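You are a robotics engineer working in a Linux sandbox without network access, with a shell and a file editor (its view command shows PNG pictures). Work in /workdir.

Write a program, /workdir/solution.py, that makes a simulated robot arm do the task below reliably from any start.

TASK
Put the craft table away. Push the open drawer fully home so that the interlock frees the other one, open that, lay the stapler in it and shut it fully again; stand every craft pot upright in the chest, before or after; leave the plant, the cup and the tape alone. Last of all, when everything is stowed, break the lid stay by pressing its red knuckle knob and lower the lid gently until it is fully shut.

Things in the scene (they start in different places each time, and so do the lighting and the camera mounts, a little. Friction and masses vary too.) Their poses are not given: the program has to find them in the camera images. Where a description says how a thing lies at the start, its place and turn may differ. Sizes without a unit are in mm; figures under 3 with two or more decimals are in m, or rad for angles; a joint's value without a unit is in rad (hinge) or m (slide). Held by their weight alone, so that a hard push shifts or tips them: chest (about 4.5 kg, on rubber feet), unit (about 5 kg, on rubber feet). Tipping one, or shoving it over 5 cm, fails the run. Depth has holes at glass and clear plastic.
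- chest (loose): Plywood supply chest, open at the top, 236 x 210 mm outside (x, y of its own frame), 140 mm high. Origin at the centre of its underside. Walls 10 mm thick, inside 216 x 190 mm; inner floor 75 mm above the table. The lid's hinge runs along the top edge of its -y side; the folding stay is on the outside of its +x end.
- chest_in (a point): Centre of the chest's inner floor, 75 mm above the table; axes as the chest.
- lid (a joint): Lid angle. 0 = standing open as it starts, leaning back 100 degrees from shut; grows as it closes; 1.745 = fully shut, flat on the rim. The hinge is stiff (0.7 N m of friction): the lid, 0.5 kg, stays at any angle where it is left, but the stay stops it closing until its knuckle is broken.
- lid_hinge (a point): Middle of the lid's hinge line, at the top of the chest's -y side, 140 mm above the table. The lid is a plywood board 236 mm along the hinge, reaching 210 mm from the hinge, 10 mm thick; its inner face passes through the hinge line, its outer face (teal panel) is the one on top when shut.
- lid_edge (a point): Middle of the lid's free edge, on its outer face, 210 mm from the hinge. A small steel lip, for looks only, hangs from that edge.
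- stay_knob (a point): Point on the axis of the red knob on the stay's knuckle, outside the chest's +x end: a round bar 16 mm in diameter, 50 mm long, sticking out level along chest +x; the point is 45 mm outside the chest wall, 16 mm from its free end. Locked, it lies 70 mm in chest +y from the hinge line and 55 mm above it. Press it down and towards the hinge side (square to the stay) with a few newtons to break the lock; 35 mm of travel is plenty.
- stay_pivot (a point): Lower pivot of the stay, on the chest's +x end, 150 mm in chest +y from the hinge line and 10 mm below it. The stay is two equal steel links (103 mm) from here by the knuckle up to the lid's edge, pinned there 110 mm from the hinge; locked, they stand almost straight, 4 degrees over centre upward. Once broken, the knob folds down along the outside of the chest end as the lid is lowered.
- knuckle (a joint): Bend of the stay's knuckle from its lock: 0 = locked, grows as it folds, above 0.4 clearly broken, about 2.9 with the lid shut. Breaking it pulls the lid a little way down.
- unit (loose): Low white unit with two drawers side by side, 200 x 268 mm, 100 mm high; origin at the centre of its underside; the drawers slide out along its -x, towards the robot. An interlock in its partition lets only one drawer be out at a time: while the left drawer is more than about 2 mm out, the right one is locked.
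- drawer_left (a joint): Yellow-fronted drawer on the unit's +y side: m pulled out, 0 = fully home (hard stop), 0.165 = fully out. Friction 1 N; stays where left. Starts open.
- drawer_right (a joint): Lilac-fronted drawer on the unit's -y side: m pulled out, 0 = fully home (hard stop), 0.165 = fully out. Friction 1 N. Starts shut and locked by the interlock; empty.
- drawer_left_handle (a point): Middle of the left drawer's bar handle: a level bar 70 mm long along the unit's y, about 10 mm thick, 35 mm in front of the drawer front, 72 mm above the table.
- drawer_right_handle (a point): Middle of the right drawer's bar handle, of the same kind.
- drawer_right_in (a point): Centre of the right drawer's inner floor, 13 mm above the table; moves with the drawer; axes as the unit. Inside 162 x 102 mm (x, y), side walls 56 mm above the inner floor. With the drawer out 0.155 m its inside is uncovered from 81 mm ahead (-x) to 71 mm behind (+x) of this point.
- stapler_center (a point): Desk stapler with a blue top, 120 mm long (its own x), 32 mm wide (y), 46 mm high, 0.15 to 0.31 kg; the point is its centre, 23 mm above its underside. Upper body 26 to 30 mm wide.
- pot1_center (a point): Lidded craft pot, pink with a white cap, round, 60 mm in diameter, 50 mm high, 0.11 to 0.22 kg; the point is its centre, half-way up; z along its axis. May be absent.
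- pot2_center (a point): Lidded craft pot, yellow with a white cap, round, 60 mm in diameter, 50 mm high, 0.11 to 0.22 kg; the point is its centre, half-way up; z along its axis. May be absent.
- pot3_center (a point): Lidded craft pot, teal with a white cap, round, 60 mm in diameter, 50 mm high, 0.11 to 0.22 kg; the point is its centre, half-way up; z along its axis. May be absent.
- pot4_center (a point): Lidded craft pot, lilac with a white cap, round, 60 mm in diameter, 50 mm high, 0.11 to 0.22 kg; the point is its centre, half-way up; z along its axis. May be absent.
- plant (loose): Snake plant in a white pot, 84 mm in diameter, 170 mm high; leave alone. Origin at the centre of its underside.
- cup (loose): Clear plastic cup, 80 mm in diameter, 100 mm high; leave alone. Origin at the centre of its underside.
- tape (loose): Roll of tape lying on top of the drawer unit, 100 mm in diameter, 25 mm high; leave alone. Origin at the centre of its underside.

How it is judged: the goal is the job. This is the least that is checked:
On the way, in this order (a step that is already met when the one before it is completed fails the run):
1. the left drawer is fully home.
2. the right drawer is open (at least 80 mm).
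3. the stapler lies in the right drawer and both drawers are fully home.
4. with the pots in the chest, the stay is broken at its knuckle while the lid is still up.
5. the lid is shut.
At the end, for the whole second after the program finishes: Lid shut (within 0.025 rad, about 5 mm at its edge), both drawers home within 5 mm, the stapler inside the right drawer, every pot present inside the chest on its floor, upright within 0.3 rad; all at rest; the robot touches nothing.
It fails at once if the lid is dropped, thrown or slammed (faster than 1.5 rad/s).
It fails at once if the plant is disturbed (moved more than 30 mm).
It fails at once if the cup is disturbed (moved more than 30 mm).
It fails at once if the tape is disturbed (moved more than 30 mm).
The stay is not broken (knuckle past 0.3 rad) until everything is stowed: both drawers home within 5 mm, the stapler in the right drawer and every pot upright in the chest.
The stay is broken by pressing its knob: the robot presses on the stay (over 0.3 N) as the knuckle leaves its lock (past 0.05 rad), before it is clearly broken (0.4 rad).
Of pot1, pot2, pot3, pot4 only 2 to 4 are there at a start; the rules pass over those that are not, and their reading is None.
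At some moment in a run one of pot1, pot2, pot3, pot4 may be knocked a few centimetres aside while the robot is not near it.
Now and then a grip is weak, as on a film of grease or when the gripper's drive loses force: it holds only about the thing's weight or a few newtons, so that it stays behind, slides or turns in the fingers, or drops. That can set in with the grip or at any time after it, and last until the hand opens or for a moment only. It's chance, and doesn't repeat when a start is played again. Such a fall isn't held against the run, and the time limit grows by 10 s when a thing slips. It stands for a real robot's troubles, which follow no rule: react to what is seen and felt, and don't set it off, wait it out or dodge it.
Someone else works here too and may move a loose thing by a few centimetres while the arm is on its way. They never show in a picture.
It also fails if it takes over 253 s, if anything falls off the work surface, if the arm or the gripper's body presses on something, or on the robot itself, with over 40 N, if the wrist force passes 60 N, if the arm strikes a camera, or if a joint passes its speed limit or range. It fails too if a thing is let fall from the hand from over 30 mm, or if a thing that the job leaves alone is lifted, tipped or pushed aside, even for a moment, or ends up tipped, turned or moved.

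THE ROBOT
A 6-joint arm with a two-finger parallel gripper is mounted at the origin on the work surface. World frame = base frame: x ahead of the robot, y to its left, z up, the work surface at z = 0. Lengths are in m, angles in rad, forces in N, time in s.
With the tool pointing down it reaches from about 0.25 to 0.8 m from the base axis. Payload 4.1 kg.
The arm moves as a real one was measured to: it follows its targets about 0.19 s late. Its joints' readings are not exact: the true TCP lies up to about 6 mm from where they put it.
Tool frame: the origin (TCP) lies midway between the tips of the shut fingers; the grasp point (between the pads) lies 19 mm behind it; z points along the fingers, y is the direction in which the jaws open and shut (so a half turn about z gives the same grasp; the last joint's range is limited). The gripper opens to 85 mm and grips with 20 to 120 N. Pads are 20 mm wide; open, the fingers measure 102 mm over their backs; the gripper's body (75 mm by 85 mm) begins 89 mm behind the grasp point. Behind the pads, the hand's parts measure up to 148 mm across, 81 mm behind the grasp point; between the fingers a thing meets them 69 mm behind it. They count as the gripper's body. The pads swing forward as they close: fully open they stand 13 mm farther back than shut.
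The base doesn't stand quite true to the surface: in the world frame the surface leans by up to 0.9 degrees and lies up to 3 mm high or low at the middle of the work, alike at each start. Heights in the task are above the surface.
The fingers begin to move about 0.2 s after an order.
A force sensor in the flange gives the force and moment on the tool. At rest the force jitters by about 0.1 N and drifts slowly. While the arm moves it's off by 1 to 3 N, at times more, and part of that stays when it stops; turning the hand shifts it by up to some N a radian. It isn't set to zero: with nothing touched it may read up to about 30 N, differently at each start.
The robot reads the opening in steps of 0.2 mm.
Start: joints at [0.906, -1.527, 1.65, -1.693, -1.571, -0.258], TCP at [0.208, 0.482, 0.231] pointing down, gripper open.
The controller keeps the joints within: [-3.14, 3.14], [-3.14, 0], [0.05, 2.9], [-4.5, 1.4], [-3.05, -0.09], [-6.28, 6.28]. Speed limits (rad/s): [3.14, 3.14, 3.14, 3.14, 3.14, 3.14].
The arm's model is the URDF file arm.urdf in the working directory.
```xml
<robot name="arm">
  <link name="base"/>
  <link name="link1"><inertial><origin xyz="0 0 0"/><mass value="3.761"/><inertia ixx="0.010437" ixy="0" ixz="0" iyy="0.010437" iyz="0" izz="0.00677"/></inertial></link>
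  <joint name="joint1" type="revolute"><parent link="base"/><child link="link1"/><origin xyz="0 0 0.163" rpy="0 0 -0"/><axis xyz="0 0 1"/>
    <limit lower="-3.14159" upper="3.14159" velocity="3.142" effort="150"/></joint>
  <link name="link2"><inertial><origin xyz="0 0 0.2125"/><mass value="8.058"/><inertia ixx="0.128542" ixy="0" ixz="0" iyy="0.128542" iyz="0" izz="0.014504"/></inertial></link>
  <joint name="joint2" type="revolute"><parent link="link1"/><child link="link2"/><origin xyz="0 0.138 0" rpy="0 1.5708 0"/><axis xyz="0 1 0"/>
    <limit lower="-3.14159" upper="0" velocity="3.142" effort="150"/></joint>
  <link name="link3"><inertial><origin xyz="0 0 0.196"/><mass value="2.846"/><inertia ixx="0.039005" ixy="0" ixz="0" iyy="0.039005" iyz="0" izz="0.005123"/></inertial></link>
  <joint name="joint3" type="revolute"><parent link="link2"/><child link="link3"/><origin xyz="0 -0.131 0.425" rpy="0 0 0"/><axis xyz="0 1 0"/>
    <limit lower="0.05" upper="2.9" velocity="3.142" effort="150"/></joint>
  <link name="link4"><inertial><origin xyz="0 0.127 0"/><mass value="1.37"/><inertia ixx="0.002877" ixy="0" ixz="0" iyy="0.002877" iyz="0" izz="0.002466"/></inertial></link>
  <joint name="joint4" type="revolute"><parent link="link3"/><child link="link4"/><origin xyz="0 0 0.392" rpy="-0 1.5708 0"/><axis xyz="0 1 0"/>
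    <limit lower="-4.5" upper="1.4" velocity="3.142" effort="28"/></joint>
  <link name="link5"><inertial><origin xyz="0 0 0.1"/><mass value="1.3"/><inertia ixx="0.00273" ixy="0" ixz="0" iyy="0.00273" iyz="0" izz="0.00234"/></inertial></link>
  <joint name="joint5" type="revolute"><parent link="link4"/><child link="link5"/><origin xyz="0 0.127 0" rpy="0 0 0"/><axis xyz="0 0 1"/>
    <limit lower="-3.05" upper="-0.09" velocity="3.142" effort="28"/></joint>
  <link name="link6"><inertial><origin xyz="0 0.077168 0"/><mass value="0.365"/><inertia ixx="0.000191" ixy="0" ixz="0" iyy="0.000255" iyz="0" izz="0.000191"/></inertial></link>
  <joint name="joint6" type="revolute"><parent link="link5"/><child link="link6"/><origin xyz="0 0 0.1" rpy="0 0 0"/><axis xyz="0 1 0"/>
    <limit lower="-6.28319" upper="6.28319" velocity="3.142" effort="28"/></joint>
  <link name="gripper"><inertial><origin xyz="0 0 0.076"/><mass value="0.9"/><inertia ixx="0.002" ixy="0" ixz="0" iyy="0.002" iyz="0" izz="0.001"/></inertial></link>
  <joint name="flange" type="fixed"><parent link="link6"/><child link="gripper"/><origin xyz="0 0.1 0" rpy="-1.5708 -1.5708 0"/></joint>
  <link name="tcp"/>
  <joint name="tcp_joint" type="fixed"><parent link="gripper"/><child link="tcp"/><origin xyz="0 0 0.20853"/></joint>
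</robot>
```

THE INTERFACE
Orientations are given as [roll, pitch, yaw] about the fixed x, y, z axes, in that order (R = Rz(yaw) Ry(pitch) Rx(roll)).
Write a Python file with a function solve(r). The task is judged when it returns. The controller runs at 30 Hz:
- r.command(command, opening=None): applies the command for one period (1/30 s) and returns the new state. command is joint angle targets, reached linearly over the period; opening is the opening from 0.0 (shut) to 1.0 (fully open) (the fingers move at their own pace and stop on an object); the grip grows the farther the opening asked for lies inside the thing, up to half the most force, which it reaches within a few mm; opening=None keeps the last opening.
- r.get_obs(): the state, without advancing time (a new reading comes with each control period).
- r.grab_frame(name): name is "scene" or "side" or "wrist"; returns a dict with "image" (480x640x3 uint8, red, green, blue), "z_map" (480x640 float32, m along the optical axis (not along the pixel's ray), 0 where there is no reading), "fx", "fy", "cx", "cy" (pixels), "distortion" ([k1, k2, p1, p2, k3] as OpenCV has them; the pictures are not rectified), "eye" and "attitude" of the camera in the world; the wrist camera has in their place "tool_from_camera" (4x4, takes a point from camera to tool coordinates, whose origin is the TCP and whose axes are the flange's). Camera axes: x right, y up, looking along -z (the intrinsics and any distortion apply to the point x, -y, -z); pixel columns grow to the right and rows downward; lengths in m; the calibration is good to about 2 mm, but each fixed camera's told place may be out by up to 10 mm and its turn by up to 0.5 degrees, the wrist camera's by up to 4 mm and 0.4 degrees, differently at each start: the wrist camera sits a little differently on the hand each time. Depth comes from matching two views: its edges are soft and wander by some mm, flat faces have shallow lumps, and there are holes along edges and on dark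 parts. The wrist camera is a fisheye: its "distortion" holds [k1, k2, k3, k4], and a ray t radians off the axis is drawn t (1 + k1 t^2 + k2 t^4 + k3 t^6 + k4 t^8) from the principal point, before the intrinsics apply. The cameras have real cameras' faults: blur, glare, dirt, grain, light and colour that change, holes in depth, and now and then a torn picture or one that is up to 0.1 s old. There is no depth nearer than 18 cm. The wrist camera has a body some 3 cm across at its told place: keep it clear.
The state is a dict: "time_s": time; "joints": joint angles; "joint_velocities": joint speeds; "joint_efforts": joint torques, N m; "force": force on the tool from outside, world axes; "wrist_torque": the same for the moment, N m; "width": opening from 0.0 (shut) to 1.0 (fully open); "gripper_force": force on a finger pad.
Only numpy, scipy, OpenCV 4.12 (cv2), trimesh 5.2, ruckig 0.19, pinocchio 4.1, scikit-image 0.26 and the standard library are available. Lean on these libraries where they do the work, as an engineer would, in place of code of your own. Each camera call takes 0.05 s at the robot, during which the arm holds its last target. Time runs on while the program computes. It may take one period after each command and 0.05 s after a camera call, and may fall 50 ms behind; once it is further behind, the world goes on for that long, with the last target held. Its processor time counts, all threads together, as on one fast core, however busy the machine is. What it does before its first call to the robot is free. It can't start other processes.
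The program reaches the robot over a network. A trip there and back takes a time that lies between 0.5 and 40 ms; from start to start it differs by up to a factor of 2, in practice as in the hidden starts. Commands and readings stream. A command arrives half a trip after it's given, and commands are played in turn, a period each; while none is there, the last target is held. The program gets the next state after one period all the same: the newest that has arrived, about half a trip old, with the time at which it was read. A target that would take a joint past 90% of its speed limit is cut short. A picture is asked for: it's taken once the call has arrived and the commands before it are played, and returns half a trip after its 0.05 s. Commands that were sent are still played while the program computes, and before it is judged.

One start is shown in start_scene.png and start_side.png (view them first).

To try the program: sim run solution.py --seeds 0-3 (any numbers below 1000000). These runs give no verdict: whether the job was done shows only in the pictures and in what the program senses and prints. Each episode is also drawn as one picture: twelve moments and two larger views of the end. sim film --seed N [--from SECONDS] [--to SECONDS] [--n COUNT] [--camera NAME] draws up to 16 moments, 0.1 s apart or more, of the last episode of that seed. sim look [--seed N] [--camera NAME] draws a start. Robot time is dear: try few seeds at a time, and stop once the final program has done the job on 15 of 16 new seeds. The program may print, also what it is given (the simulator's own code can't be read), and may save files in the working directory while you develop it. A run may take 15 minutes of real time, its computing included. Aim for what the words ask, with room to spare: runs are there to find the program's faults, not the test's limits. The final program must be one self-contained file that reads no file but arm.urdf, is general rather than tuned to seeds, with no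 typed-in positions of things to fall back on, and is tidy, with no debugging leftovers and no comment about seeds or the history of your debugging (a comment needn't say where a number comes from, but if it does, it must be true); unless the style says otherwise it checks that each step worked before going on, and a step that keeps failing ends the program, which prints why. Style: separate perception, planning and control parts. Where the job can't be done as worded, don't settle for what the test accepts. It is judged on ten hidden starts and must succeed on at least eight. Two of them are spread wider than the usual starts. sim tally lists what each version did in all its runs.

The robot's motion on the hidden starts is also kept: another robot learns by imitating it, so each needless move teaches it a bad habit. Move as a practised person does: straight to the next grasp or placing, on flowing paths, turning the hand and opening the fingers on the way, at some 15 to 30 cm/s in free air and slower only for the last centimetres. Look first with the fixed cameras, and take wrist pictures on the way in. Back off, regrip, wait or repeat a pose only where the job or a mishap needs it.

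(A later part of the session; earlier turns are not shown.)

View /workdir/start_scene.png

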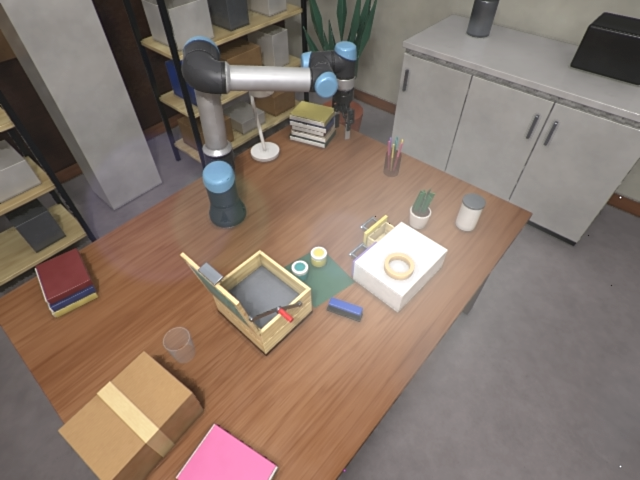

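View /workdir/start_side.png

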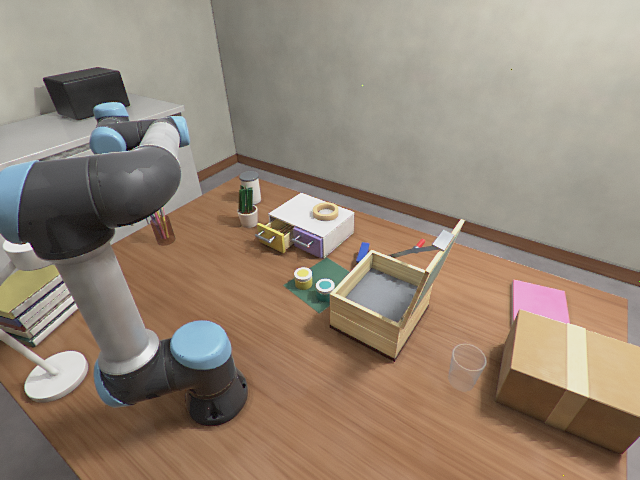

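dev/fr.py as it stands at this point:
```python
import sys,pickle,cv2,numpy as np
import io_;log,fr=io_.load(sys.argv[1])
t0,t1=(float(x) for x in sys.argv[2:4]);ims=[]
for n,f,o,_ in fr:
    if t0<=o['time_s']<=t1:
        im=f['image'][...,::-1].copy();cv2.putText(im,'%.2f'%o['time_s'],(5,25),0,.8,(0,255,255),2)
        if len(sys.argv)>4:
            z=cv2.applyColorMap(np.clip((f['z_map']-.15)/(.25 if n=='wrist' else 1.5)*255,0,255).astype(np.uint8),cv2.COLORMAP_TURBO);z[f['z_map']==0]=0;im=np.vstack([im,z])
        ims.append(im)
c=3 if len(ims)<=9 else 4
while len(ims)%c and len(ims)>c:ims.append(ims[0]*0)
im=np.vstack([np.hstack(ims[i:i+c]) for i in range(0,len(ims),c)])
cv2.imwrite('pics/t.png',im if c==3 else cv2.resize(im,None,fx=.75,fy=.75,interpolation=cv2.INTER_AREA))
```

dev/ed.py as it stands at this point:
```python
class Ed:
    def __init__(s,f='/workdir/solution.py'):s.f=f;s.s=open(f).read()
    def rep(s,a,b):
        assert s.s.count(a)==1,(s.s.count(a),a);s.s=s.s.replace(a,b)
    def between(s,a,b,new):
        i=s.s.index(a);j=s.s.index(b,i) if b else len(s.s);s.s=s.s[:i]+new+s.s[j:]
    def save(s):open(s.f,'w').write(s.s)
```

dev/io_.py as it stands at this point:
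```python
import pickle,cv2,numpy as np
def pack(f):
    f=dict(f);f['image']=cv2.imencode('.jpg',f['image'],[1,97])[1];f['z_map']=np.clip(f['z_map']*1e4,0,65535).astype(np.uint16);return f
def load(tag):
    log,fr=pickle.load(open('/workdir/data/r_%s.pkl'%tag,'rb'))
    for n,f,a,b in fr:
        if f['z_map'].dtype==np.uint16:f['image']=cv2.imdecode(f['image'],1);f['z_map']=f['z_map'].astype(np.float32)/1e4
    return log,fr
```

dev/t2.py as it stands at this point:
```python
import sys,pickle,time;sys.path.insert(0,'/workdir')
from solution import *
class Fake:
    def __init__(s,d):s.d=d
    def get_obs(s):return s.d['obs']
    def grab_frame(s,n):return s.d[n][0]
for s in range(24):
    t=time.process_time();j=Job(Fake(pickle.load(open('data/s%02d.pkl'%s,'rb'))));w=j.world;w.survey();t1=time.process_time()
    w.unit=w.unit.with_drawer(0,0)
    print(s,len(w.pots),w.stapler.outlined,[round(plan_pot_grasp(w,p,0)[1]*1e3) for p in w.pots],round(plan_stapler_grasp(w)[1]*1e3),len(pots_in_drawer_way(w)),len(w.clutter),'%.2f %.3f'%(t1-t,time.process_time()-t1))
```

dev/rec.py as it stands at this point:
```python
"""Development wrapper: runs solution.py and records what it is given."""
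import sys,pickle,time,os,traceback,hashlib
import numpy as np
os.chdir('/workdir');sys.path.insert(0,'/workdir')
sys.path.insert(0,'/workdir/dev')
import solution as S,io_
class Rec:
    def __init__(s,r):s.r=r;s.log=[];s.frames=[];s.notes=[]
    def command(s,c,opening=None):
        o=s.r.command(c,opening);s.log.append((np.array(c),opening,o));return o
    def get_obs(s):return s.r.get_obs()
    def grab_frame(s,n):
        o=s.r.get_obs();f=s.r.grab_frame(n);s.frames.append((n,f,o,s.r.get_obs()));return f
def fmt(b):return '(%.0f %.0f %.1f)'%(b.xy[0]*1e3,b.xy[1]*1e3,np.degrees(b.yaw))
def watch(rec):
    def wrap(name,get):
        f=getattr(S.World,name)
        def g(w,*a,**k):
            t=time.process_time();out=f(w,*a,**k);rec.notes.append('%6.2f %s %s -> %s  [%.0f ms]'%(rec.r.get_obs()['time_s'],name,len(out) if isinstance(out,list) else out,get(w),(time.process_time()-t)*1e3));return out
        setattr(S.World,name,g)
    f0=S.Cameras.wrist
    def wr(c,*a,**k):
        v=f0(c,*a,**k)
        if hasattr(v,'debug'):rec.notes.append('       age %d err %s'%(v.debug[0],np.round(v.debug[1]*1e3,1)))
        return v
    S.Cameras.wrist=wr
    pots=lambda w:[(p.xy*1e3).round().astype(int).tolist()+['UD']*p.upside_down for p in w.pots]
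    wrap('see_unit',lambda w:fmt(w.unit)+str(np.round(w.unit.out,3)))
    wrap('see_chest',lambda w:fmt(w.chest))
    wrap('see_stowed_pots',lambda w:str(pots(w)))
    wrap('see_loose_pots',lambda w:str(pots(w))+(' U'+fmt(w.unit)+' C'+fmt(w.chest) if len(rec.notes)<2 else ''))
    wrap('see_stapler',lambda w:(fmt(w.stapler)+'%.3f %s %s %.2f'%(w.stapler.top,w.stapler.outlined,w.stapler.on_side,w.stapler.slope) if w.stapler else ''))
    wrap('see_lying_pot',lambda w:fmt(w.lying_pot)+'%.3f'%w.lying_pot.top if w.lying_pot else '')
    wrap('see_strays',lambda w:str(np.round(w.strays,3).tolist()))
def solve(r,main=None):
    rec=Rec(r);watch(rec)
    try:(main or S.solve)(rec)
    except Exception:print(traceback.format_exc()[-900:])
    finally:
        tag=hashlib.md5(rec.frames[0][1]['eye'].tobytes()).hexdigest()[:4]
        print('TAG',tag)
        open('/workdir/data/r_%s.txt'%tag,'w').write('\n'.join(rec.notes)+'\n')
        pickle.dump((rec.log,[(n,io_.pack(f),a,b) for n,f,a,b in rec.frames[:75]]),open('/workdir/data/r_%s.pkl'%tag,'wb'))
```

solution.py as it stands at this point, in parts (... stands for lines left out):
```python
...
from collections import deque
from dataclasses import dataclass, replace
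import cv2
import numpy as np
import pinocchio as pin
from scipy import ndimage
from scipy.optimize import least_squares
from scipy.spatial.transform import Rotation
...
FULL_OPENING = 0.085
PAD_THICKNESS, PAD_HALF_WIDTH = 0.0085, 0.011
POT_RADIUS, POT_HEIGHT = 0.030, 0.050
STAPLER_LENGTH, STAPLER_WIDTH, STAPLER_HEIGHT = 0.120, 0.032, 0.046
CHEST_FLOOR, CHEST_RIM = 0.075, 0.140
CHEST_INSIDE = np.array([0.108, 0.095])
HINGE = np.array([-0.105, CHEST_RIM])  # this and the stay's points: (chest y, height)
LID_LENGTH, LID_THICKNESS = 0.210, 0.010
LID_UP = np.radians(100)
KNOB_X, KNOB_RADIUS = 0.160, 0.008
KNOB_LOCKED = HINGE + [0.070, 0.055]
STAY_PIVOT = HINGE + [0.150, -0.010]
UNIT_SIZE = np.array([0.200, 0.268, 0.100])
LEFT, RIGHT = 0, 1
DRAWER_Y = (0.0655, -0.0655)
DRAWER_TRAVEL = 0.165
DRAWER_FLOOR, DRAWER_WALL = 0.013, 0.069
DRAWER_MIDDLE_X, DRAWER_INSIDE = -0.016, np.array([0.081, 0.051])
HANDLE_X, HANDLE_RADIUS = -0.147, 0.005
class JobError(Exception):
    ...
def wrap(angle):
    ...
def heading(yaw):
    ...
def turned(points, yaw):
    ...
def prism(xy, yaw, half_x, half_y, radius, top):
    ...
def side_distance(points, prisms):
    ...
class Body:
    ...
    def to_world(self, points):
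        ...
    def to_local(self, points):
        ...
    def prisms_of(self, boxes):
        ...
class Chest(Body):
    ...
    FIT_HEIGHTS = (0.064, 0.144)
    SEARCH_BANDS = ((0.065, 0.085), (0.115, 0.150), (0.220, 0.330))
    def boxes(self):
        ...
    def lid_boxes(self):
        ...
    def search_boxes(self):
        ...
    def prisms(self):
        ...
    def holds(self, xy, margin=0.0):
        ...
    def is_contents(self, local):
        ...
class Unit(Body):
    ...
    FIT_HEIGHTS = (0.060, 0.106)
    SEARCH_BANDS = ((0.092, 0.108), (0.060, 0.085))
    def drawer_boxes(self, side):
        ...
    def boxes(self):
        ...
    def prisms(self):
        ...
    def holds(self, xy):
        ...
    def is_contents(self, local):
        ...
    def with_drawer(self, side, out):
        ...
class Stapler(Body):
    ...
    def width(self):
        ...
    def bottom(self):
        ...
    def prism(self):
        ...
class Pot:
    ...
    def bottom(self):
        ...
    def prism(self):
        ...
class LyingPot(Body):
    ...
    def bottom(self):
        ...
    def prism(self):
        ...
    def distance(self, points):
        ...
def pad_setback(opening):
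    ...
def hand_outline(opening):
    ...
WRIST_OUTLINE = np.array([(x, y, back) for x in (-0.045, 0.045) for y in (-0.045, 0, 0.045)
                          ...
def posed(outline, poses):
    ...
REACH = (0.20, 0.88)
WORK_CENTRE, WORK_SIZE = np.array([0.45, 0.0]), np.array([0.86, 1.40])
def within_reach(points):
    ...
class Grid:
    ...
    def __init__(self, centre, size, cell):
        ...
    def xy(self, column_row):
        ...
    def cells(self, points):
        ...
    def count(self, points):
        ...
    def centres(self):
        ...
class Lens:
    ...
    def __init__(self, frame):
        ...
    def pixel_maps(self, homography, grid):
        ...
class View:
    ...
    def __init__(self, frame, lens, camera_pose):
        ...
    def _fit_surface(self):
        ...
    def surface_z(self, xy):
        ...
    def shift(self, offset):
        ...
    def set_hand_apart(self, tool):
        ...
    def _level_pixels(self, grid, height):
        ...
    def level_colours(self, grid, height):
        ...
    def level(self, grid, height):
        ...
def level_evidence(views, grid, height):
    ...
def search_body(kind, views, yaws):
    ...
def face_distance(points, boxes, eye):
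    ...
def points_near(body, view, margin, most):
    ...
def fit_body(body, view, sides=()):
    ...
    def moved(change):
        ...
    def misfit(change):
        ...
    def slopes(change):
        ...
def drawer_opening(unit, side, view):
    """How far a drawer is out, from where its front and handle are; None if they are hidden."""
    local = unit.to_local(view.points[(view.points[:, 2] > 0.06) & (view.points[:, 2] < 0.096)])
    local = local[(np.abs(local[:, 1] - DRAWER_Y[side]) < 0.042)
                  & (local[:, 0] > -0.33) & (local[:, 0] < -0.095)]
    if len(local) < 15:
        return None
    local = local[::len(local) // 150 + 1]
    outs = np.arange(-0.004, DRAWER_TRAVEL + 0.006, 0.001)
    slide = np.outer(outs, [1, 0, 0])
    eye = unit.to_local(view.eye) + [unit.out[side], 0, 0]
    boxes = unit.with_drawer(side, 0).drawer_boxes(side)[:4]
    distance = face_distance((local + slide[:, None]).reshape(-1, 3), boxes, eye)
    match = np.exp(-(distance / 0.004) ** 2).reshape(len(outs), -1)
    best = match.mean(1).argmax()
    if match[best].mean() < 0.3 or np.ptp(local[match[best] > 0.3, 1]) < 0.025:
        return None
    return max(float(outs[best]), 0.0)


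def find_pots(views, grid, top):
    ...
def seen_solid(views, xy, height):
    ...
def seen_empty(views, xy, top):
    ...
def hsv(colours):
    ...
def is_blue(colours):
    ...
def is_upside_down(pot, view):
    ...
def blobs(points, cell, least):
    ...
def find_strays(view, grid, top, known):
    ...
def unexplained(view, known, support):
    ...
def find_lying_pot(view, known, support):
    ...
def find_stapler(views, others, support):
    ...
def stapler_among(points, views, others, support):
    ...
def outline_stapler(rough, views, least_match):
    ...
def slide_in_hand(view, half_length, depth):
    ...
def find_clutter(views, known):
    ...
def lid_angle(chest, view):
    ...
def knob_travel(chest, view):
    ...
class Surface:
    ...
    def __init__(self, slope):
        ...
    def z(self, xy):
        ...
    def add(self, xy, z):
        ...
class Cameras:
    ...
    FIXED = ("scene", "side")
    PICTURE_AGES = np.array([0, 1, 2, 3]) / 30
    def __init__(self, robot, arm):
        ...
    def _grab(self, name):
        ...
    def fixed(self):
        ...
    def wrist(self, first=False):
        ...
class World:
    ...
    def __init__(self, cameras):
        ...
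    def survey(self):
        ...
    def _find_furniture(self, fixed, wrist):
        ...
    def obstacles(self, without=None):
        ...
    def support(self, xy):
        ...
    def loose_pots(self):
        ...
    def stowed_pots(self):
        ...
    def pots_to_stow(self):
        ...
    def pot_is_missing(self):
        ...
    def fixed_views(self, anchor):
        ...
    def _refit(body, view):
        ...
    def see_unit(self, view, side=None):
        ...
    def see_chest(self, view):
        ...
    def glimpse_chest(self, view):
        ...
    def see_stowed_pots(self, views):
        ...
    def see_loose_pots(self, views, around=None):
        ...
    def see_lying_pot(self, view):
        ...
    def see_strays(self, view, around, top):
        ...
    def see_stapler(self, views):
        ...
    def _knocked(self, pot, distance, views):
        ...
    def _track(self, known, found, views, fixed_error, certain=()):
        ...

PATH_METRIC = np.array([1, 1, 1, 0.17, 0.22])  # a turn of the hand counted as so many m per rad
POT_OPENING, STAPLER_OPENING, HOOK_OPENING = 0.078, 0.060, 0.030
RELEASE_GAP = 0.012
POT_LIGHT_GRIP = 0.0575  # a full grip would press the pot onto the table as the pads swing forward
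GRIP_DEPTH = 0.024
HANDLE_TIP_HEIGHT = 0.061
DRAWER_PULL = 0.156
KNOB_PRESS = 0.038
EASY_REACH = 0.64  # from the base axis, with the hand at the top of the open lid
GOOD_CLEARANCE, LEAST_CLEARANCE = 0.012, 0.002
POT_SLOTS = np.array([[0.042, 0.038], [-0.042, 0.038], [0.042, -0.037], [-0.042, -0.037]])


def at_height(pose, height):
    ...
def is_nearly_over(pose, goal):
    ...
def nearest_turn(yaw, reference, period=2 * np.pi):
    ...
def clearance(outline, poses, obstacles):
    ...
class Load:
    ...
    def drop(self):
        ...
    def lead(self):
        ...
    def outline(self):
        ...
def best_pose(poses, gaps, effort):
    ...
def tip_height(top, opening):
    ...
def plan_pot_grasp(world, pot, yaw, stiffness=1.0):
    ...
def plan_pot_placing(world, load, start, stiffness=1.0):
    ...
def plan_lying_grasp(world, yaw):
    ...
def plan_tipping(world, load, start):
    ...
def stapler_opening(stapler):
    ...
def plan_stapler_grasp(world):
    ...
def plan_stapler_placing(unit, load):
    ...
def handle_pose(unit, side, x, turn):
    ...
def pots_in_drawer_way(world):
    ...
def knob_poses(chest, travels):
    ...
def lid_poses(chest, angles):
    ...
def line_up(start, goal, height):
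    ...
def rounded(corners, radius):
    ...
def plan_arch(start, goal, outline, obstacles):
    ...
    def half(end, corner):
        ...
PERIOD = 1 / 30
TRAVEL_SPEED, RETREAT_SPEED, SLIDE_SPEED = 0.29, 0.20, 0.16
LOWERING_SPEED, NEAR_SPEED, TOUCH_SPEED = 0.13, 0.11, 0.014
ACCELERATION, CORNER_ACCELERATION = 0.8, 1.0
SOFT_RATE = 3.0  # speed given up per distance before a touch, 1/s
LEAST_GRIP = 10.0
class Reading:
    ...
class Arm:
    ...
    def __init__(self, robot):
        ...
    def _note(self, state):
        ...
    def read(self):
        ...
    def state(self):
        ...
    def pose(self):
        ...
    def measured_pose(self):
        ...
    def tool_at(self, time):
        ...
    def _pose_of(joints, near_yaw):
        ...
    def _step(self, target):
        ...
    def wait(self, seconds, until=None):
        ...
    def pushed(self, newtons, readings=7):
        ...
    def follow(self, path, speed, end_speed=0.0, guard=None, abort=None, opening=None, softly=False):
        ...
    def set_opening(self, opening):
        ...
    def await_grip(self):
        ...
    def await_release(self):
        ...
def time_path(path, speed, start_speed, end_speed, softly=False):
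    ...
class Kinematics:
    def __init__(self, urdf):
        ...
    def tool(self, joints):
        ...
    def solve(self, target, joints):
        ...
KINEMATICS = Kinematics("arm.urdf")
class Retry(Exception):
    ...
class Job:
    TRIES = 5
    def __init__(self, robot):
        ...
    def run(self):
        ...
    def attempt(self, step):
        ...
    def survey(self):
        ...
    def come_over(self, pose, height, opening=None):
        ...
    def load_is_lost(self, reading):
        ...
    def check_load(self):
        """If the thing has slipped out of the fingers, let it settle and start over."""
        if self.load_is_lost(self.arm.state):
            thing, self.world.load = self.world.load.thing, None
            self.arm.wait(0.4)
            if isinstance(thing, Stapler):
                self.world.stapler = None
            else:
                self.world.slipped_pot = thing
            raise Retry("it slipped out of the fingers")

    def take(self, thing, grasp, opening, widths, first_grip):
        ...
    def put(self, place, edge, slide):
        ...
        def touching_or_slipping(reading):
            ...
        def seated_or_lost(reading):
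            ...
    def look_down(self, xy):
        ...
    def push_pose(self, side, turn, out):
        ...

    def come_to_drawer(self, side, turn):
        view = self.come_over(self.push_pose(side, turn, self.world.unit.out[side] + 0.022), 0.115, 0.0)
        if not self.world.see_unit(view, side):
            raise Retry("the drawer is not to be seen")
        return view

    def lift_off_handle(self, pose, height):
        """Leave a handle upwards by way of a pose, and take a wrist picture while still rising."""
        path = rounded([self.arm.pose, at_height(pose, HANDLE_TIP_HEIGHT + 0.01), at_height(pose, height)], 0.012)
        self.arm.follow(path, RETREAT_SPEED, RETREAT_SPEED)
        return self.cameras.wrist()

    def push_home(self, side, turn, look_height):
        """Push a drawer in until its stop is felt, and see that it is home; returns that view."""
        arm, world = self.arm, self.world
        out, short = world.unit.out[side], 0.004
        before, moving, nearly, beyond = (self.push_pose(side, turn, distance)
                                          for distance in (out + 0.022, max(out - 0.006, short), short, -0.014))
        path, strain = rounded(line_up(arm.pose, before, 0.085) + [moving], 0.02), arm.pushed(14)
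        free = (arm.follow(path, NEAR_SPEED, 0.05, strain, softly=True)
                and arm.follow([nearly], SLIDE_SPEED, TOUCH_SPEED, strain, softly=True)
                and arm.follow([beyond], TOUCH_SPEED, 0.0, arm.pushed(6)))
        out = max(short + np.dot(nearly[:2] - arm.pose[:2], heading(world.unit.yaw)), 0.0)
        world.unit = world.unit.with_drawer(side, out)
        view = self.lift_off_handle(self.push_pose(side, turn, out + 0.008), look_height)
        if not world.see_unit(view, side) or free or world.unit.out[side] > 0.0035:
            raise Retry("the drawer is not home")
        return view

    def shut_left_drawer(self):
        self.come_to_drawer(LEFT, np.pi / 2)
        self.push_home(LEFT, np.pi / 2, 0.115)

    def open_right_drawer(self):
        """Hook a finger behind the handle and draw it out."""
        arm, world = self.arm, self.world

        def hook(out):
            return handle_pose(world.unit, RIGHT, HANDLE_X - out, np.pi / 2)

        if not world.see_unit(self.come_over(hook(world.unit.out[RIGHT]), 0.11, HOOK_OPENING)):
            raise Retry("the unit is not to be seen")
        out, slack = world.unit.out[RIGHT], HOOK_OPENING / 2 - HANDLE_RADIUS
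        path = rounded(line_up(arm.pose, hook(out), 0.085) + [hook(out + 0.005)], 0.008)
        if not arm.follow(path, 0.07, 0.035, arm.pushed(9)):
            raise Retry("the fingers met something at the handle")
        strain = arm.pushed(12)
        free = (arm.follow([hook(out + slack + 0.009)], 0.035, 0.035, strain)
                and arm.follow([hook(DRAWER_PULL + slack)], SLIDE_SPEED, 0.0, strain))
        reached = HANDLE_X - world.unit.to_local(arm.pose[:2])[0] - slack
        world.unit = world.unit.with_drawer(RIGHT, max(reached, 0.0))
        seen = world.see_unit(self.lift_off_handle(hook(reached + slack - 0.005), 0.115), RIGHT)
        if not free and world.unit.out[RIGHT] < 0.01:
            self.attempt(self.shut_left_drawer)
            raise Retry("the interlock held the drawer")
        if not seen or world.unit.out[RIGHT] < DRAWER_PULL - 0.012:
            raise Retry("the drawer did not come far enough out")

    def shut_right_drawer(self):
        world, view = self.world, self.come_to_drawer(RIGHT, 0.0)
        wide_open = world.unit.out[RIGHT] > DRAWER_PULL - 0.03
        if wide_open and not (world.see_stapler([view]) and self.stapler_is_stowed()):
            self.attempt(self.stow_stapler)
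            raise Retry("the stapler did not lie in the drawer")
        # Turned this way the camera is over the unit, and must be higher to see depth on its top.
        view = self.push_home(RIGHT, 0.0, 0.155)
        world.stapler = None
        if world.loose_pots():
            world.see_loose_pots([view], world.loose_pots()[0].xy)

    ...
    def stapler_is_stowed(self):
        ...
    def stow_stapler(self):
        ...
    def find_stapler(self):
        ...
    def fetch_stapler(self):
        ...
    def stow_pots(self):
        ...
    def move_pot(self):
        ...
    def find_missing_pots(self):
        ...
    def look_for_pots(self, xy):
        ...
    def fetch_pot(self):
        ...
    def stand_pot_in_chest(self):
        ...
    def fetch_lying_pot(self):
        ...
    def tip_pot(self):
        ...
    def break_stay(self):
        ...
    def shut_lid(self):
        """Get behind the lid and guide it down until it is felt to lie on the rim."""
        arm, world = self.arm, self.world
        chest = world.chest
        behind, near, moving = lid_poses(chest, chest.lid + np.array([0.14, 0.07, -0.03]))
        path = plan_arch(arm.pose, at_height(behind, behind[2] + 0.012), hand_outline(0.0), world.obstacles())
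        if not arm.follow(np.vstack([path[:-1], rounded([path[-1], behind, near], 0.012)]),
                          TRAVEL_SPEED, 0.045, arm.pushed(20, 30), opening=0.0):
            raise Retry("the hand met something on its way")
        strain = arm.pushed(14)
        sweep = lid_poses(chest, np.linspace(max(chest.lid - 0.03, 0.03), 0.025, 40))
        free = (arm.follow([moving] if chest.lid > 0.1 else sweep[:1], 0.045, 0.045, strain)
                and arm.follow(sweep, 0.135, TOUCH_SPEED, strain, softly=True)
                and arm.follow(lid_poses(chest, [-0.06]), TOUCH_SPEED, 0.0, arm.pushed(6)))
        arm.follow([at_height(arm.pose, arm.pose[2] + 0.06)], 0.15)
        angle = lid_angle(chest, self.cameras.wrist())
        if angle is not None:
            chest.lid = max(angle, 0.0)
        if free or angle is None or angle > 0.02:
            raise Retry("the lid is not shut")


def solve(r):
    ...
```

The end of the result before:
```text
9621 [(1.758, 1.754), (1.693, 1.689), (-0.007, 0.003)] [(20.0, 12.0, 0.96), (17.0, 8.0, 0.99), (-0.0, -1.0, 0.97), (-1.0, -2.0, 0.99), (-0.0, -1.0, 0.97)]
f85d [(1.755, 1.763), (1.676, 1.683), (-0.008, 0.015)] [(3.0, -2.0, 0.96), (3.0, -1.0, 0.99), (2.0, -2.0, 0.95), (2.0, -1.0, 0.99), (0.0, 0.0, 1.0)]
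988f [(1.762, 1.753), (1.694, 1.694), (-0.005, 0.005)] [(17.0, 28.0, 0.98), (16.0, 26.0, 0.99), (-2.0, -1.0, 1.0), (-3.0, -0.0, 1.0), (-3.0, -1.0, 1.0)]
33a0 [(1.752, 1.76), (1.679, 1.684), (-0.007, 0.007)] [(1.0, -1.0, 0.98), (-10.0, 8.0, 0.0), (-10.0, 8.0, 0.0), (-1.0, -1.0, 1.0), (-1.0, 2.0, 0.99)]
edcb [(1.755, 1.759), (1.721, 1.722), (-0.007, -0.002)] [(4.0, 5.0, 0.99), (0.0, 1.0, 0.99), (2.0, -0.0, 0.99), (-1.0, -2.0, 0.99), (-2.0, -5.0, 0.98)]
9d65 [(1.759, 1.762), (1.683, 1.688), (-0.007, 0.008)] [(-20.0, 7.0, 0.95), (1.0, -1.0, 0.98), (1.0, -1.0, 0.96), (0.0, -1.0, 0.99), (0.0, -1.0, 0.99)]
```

```bash
cd /workdir; sed -i 's/angle is None or angle > 0.02:/angle is None or angle > 0.014:/' solution.py; sim run solution.py --seeds 100-107
```

```text
seed 100: ran (41.95 s, 0.18 s of it while the program computed)
  peaks (forces smoothed over 0.04 s; joint_speed as a share of its limit): {'wrist_N': 18.12, 'joint_speed': 0.35}; upsets: ['pot4 knocked at 7.5 s']
  printed:
    Done: stapler and 2 pots stowed, drawers out by 0.0 mm, lid open by 0.000 rad.
seed 101: ran (55.54 s, 0.21 s of it while the program computed)
  peaks (forces smoothed over 0.04 s; joint_speed as a share of its limit): {'wrist_N': 18.95, 'joint_speed': 0.47}; upsets: ['pot1 knocked at 29.0 s']
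  printed:
    Done: stapler and 4 pots stowed, drawers out by 0.0 mm, lid open by 0.000 rad.
seed 102: ran (57.13 s, 0.23 s of it while the program computed)
  peaks (forces smoothed over 0.04 s; joint_speed as a share of its limit): {'wrist_N': 26.17, 'joint_speed': 0.46}; upsets: ['pot3 knocked at 12.2 s', 'chest was moved 26 mm at 23.4 s']
  printed:
    Done: stapler and 4 pots stowed, drawers out by 1.3 mm, lid open by 0.000 rad.
seed 103: ran (49.65 s, 0.12 s of it while the program computed)
  peaks (forces smoothed over 0.04 s; joint_speed as a share of its limit): {'wrist_N': 23.91, 'joint_speed': 0.48}; upsets: ['chest was moved 18 mm at 23.8 s', 'pot2 knocked at 27.2 s']
  printed:
    Done: stapler and 3 pots stowed, drawers out by 0.0 mm, lid open by 0.000 rad.
seed 104: ran (51.78 s, 0.22 s of it while the program computed)
  peaks (forces smoothed over 0.04 s; joint_speed as a share of its limit): {'wrist_N': 18.12, 'joint_speed': 0.48}; upsets: ['pot2 knocked at 26.5 s']
  printed:
    12.5 s, stow_stapler: it slipped out of the fingers
    Done: stapler and 3 pots stowed, drawers out by 0.0 mm, lid open by 0.000 rad.
seed 105: ran (47.13 s, 0.27 s of it while the program computed)
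  peaks (forces smoothed over 0.04 s; joint_speed as a share of its limit): {'wrist_N': 22.53, 'joint_speed': 0.34}; upsets: ['chest was moved 29 mm at 27.4 s', 'pot2 knocked at 30.2 s']
  printed:
    7.7 s, open_right_drawer: the drawer did not come far enough out
    9.2 s, open_right_drawer: the fingers met something at the handle
    Done: stapler and 2 pots stowed, drawers out by 0.0 mm, lid open by 0.000 rad.
seed 106: ran (57.27 s, 0.3 s of it while the program computed)
  peaks (forces smoothed over 0.04 s; joint_speed as a share of its limit): {'wrist_N': 16.86, 'joint_speed': 0.4}; upsets: ['pot2 knocked at 40.6 s']
  printed:
    Done: stapler and 4 pots stowed, drawers out by 1.0 mm, lid open by 0.000 rad.
seed 107: ran (14.69 s, 0.11 s of it while the program computed)
  peaks (forces smoothed over 0.04 s; joint_speed as a share of its limit): {'wrist_N': 26.36, 'joint_speed': 0.39}
  printed:
    7.7 s, open_right_drawer: the drawer did not come far enough out
    9.2 s, open_right_drawer: the fingers met something at the handle
    10.7 s, open_right_drawer: the fingers met something at the handle
    12.0 s, open_right_drawer: the fingers met something at the handle
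    13.4 s, open_right_drawer: the fingers met something at the handle
    Stopped: open_right_drawer: the fingers met something at the handle (5 tries)
seed 100 drawn, picture: /workdir/pics/film_61_100.png
seed 101 drawn, picture: /workdir/pics/film_61_101.png
seed 102 drawn, picture: /workdir/pics/film_61_102.png
seed 103 drawn, picture: /workdir/pics/film_61_103.png
seed 104 drawn, picture: /workdir/pics/film_61_104.png
seed 105 drawn, picture: /workdir/pics/film_61_105.png
seed 106 drawn, picture: /workdir/pics/film_61_106.png
seed 107 drawn, picture: /workdir/pics/film_61_107.png
8 run
```

```bash
cd /workdir; rm data/r_*; sim run dev/rec.py --seeds 107; cat data/r_*.txt | head -20; T=$(ls -t data/*.txt | head -1 | sed 's/.*r_//;s/.txt//'); python dev/fr.py $T 4.5 9.5 d
```

View /workdir/pics/t.png

```text
seed 107: ran (49.94 s, 0.22 s of it while the program computed)
  peaks (forces smoothed over 0.04 s; joint_speed as a share of its limit): {'wrist_N': 19.13, 'joint_speed': 0.39}; upsets: ['pot2 knocked at 46.2 s']
  printed:
    7.7 s, open_right_drawer: the drawer did not come far enough out
    Done: stapler and 3 pots stowed, drawers out by 0.0 mm, lid open by 0.000 rad.
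    TAG cbdc
seed 107 drawn, picture: /workdir/pics/film_62_107.png
1 run
  0.30 see_loose_pots 3 -> [[446, 132], [550, 136], [534, 48]] U(611 349 6.8) C(502 -152 4.9)  [20 ms]
  0.30 see_stapler True -> (665 43 -173.7)0.046 True False 0.00  [17 ms]
  1.45 see_unit True -> (611 356 9.1)[0.067 0.   ]  [51 ms]
  4.17 see_unit True -> (612 354 9.1)[0. 0.]  [54 ms]
  5.09 see_unit True -> (611 355 8.8)[0. 0.]  [18 ms]
  7.74 see_unit True -> (612 355 9.1)[0.   0.08]  [56 ms]
  8.70 see_unit True -> (611 354 8.6)[0.   0.08]  [38 ms]
  9.92 see_unit True -> (611 354 9.1)[0.    0.153]  [29 ms]
 11.77 see_stapler True -> (665 51 -175.7)0.046 True False 0.00  [15 ms]
 11.77 see_loose_pots 0 -> [[446, 132], [550, 136], [534, 48]]  [11 ms]
 14.66 see_unit True -> (610 353 9.4)[0.    0.153]  [25 ms]
 16.56 see_loose_pots 3 -> [[446, 132], [550, 136], [534, 48]]  [18 ms]
 18.04 see_unit True -> (611 356 9.6)[0.    0.156]  [44 ms]
 18.04 see_stapler True -> (448 262 -169.2)0.059 True False 0.00  [18 ms]
 21.40 see_unit True -> (609 351 8.3)[0. 0.]  [61 ms]
 21.40 see_loose_pots 3 -> [[446, 140], [556, 144], [542, 58]]  [11 ms]
 22.28 see_loose_pots 3 -> [[446, 136], [556, 142], [542, 54]]  [8 ms]
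 22.28 see_strays None -> []  [3 ms]
 25.17 see_chest True -> (507 -150 5.1)  [17 ms]
 25.17 see_stowed_pots 0 -> [[556, 142], [542, 54]]  [5 ms]
```

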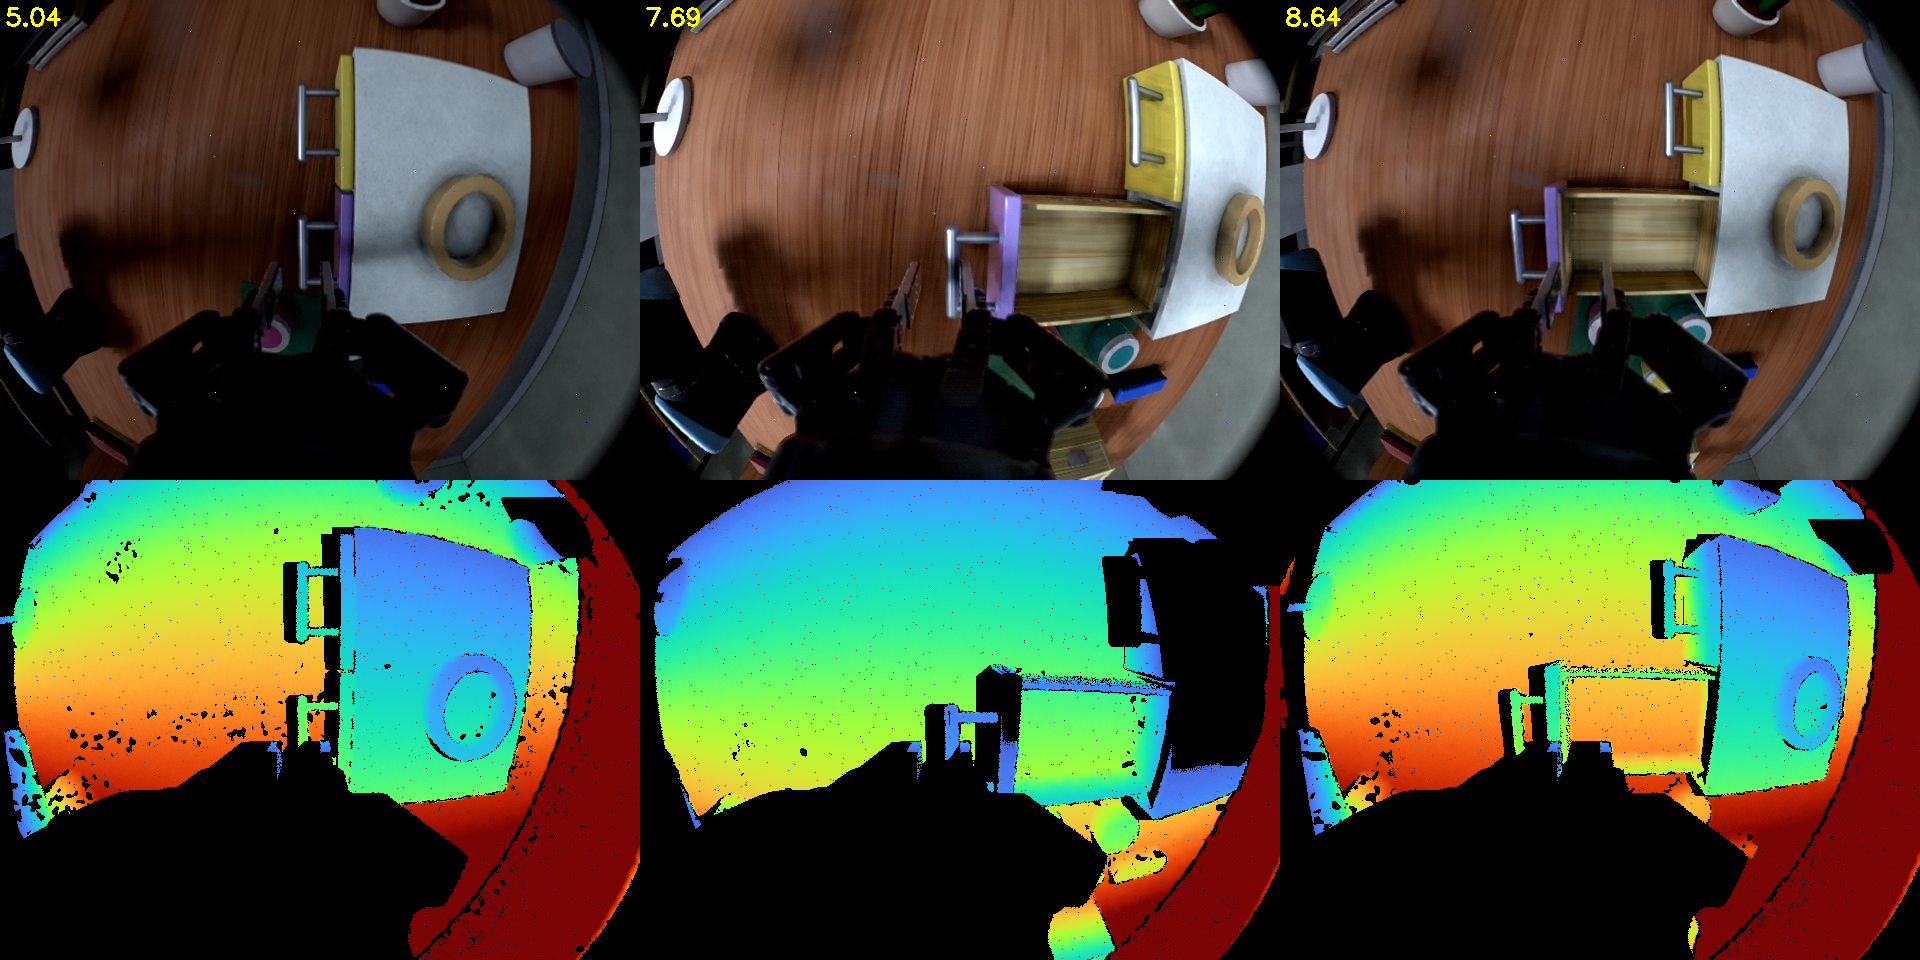

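```bash
cd /workdir/dev; python - <<'E'
from ed import Ed
e=Ed()
e.rep('''    if match[best].mean() < 0.3 or np.ptp(local[match[best] > 0.3, 1]) < 0.025:
        return None
''','''    if match[best].mean() < 0.3 or np.ptp(local[match[best] > 0.3, 1]) < 0.025:
        return None
    front = unit.to_world([[-0.106 - outs[best], DRAWER_Y[side] + y] for y in (-0.04, 0, 0.04)])
    if any(np.all(view.level(Grid(xy, 0.006, 0.003), 0.075) < 0) for xy in front):
        return None
''')
e.between("    def lift_off_handle","    def push_home",'''    def lift_off_handle(self, pose, height):
        """Leave a handle upwards by way of a pose."""
        path = rounded([self.arm.pose, at_height(pose, HANDLE_TIP_HEIGHT + 0.01), at_height(pose, height)], 0.012)
        self.arm.follow(path, RETREAT_SPEED, RETREAT_SPEED)

''')
e.rep('''turn, look_height):
        """Push a drawer in until its stop is felt, and see that it is home; returns that view."""''','''turn, height):
        """Push a drawer in until its stop is felt where it should be, and rise to a height."""''')
e.between("        view = self.lift_off_handle(self.push_pose","    def open_right_drawer",'''        self.lift_off_handle(self.push_pose(side, turn, out + 0.008), height)
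        if free or out > 0.012:
            raise Retry("the drawer's stop was not felt where it should be")

    def shut_left_drawer(self):
        self.come_to_drawer(LEFT, np.pi / 2)
        self.push_home(LEFT, np.pi / 2, 0.085)

''')
e.between("        if not world.see_unit(self.come_over(hook","        out, slack",'''        view = self.come_over(hook(world.unit.out[RIGHT]), 0.11, HOOK_OPENING)
        started = world.unit.out[RIGHT] > 0.01
        if not world.see_unit(view, RIGHT if started else LEFT):
            raise Retry("the drawer is not to be seen")
        if world.unit.out[RIGHT] > DRAWER_PULL - 0.012:
            return
        if not started and world.unit.out[LEFT] > HOME:
            self.attempt(self.shut_left_drawer)
            raise Retry("the left drawer was not home")
''')
e.between("        seen = world.see_unit(self.lift_off","    def shut_right_drawer",'''        self.lift_off_handle(hook(reached + slack - 0.005), DRAWER_LOOK_HEIGHT)
        if not free and reached < 0.01:
            self.attempt(self.shut_left_drawer)
            raise Retry("the interlock held the drawer")
        if not world.see_unit(self.cameras.wrist(), RIGHT) or world.unit.out[RIGHT] < DRAWER_PULL - 0.012:
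            raise Retry("the drawer was not seen to be far enough out")

''')
e.between("        # Turned this way the camera","        world.stapler = None\n        if world.loose",'''        self.push_home(RIGHT, 0.0, DRAWER_LOOK_HEIGHT)
        view = self.cameras.wrist()
        if not world.see_unit(view, RIGHT) or world.unit.out[RIGHT] > HOME:
            raise Retry("the drawer was not seen to be home")
''')
e.rep("DRAWER_PULL = 0.156\n","DRAWER_PULL, HOME = 0.156, 0.0035\nDRAWER_LOOK_HEIGHT = 0.155  # any lower, and the unit's top is too near the camera to give depth\n")
e.save()
E
cd ..; cat > dev/t10.py <<'E'
import sys,glob,re;sys.path.insert(0,'/workdir');sys.path.insert(0,'/workdir/dev')
from solution import *
import io_
L=None
for tag in sys.argv[1:]:
    log,fr=io_.load(tag);txt=open('data/r_%s.txt'%tag).read();print(tag)
    for t,x,y,a,o0,o1 in re.findall(r'(\S+) see_unit \w+ -> \((\S+) (\S+) (\S+)\)\[(\S+) +([\d.]+)',txt):
        nm,f,o,_=min([k for k in fr if k[0]=='wrist'],key=lambda k:abs(k[2]['time_s']-float(t)))
        L=L or Lens(f);T=KINEMATICS.tool(o['joints']);v=View(f,L,T@f['tool_from_camera']);v.set_hand_apart(T)
        u=Unit(np.array([float(x),float(y)])/1e3,np.radians(float(a)),(float(o0),float(o1)))
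        print('  ',t,T[2,3].round(3),u.out,[(lambda z:z if z is None else round(z,3))(drawer_opening(u,k,v)) for k in(0,1)],round(fit_body(u,v)[1],2))
E
python dev/t10.py cbdc; python dev/t2.py | awk '{printf "%s ",$2}'; rm data/r_*;  sim run dev/rec.py --seeds 105-107 | grep -v drawn; python dev/t10.py $(ls data/r_*.txt | sed 's/.*r_//;s/.txt//')
```

```text
cbdc
   1.45 0.155 (0.067, 0.0) [0.067, 0.0] 0.98
   4.17 0.092 (0.0, 0.0) [0.0, None] 0.98
   5.09 0.146 (0.0, 0.0) [0.001, 0.0] 0.99
   7.74 0.092 (0.0, 0.08) [None, None] 0.8
   8.70 0.146 (0.0, 0.08) [0.0, 0.151] 0.93
   9.92 0.093 (0.0, 0.153) [None, 0.153] 0.99
   14.66 0.178 (0.0, 0.153) [0.0, None] 0.99
   18.04 0.15 (0.0, 0.156) [0.0, 0.155] 0.9
   21.40 0.127 (0.0, 0.0) [0.0, 0.0] 0.99
3 2 2 3 4 4 3 2 2 4 2 2 4 4 4 4 4 4 4 2 3 2 3 4 seed 105: ran (42.79 s, 0.3 s of it while the program computed)
  peaks (forces smoothed over 0.04 s; joint_speed as a share of its limit): {'wrist_N': 20.51, 'joint_speed': 0.34}; upsets: ['chest was moved 29 mm at 23.2 s', 'pot2 knocked at 26.2 s']
  printed:
    Done: stapler and 2 pots stowed, drawers out by 0.0 mm, lid open by 0.000 rad.
    TAG 6143
seed 106: ran (57.36 s, 0.24 s of it while the program computed)
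  peaks (forces smoothed over 0.04 s; joint_speed as a share of its limit): {'wrist_N': 16.49, 'joint_speed': 0.4}; upsets: ['pot2 knocked at 40.6 s']
  printed:
    Done: stapler and 4 pots stowed, drawers out by 1.4 mm, lid open by 0.000 rad.
    TAG 3b87
seed 107: ran (48.0 s, 0.27 s of it while the program computed)
  peaks (forces smoothed over 0.04 s; joint_speed as a share of its limit): {'wrist_N': 18.66, 'joint_speed': 0.39}
  printed:
    Done: stapler and 3 pots stowed, drawers out by 0.9 mm, lid open by 0.000 rad.
    TAG cbdc
3 run
3b87
   1.71 0.157 (0.099, 0.0) [0.099, 0.0] 0.98
   31.60 0.146 (0.0, 0.0) [0.001, 0.0] 0.99
   34.45 0.13 (0.0, 0.153) [0.0, 0.153] 0.97
   38.83 0.182 (0.0, 0.153) [0.0, None] 0.99
   42.21 0.152 (0.0, 0.154) [0.0, 0.154] 0.91
   45.56 0.13 (0.0, 0.001) [0.0, 0.001] 0.99
6143
   1.61 0.154 (0.061, 0.0) [0.061, 0.0] 0.97
   4.83 0.144 (0.0, 0.0) [0.0, 0.001] 0.97
   7.67 0.129 (0.0, 0.15) [0.0, 0.15] 0.96
   12.52 0.182 (0.0, 0.15) [0.0, None] 0.98
   15.87 0.15 (0.0, 0.15) [0.0, 0.15] 0.91
   19.16 0.128 (0.0, 0.0) [0.0, 0.0] 0.98
cbdc
   1.46 0.155 (0.067, 0.0) [0.068, 0.001] 0.98
   4.92 0.144 (0.001, 0.0) [0.002, 0.001] 0.99
   7.77 0.128 (0.001, 0.152) [0.0, 0.152] 0.97
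   12.68 0.178 (0.001, 0.152) [0.0, None] 0.99
   16.03 0.15 (0.001, 0.153) [0.001, 0.152] 0.92
   19.38 0.127 (0.001, 0.0) [0.0, 0.0] 0.99
```

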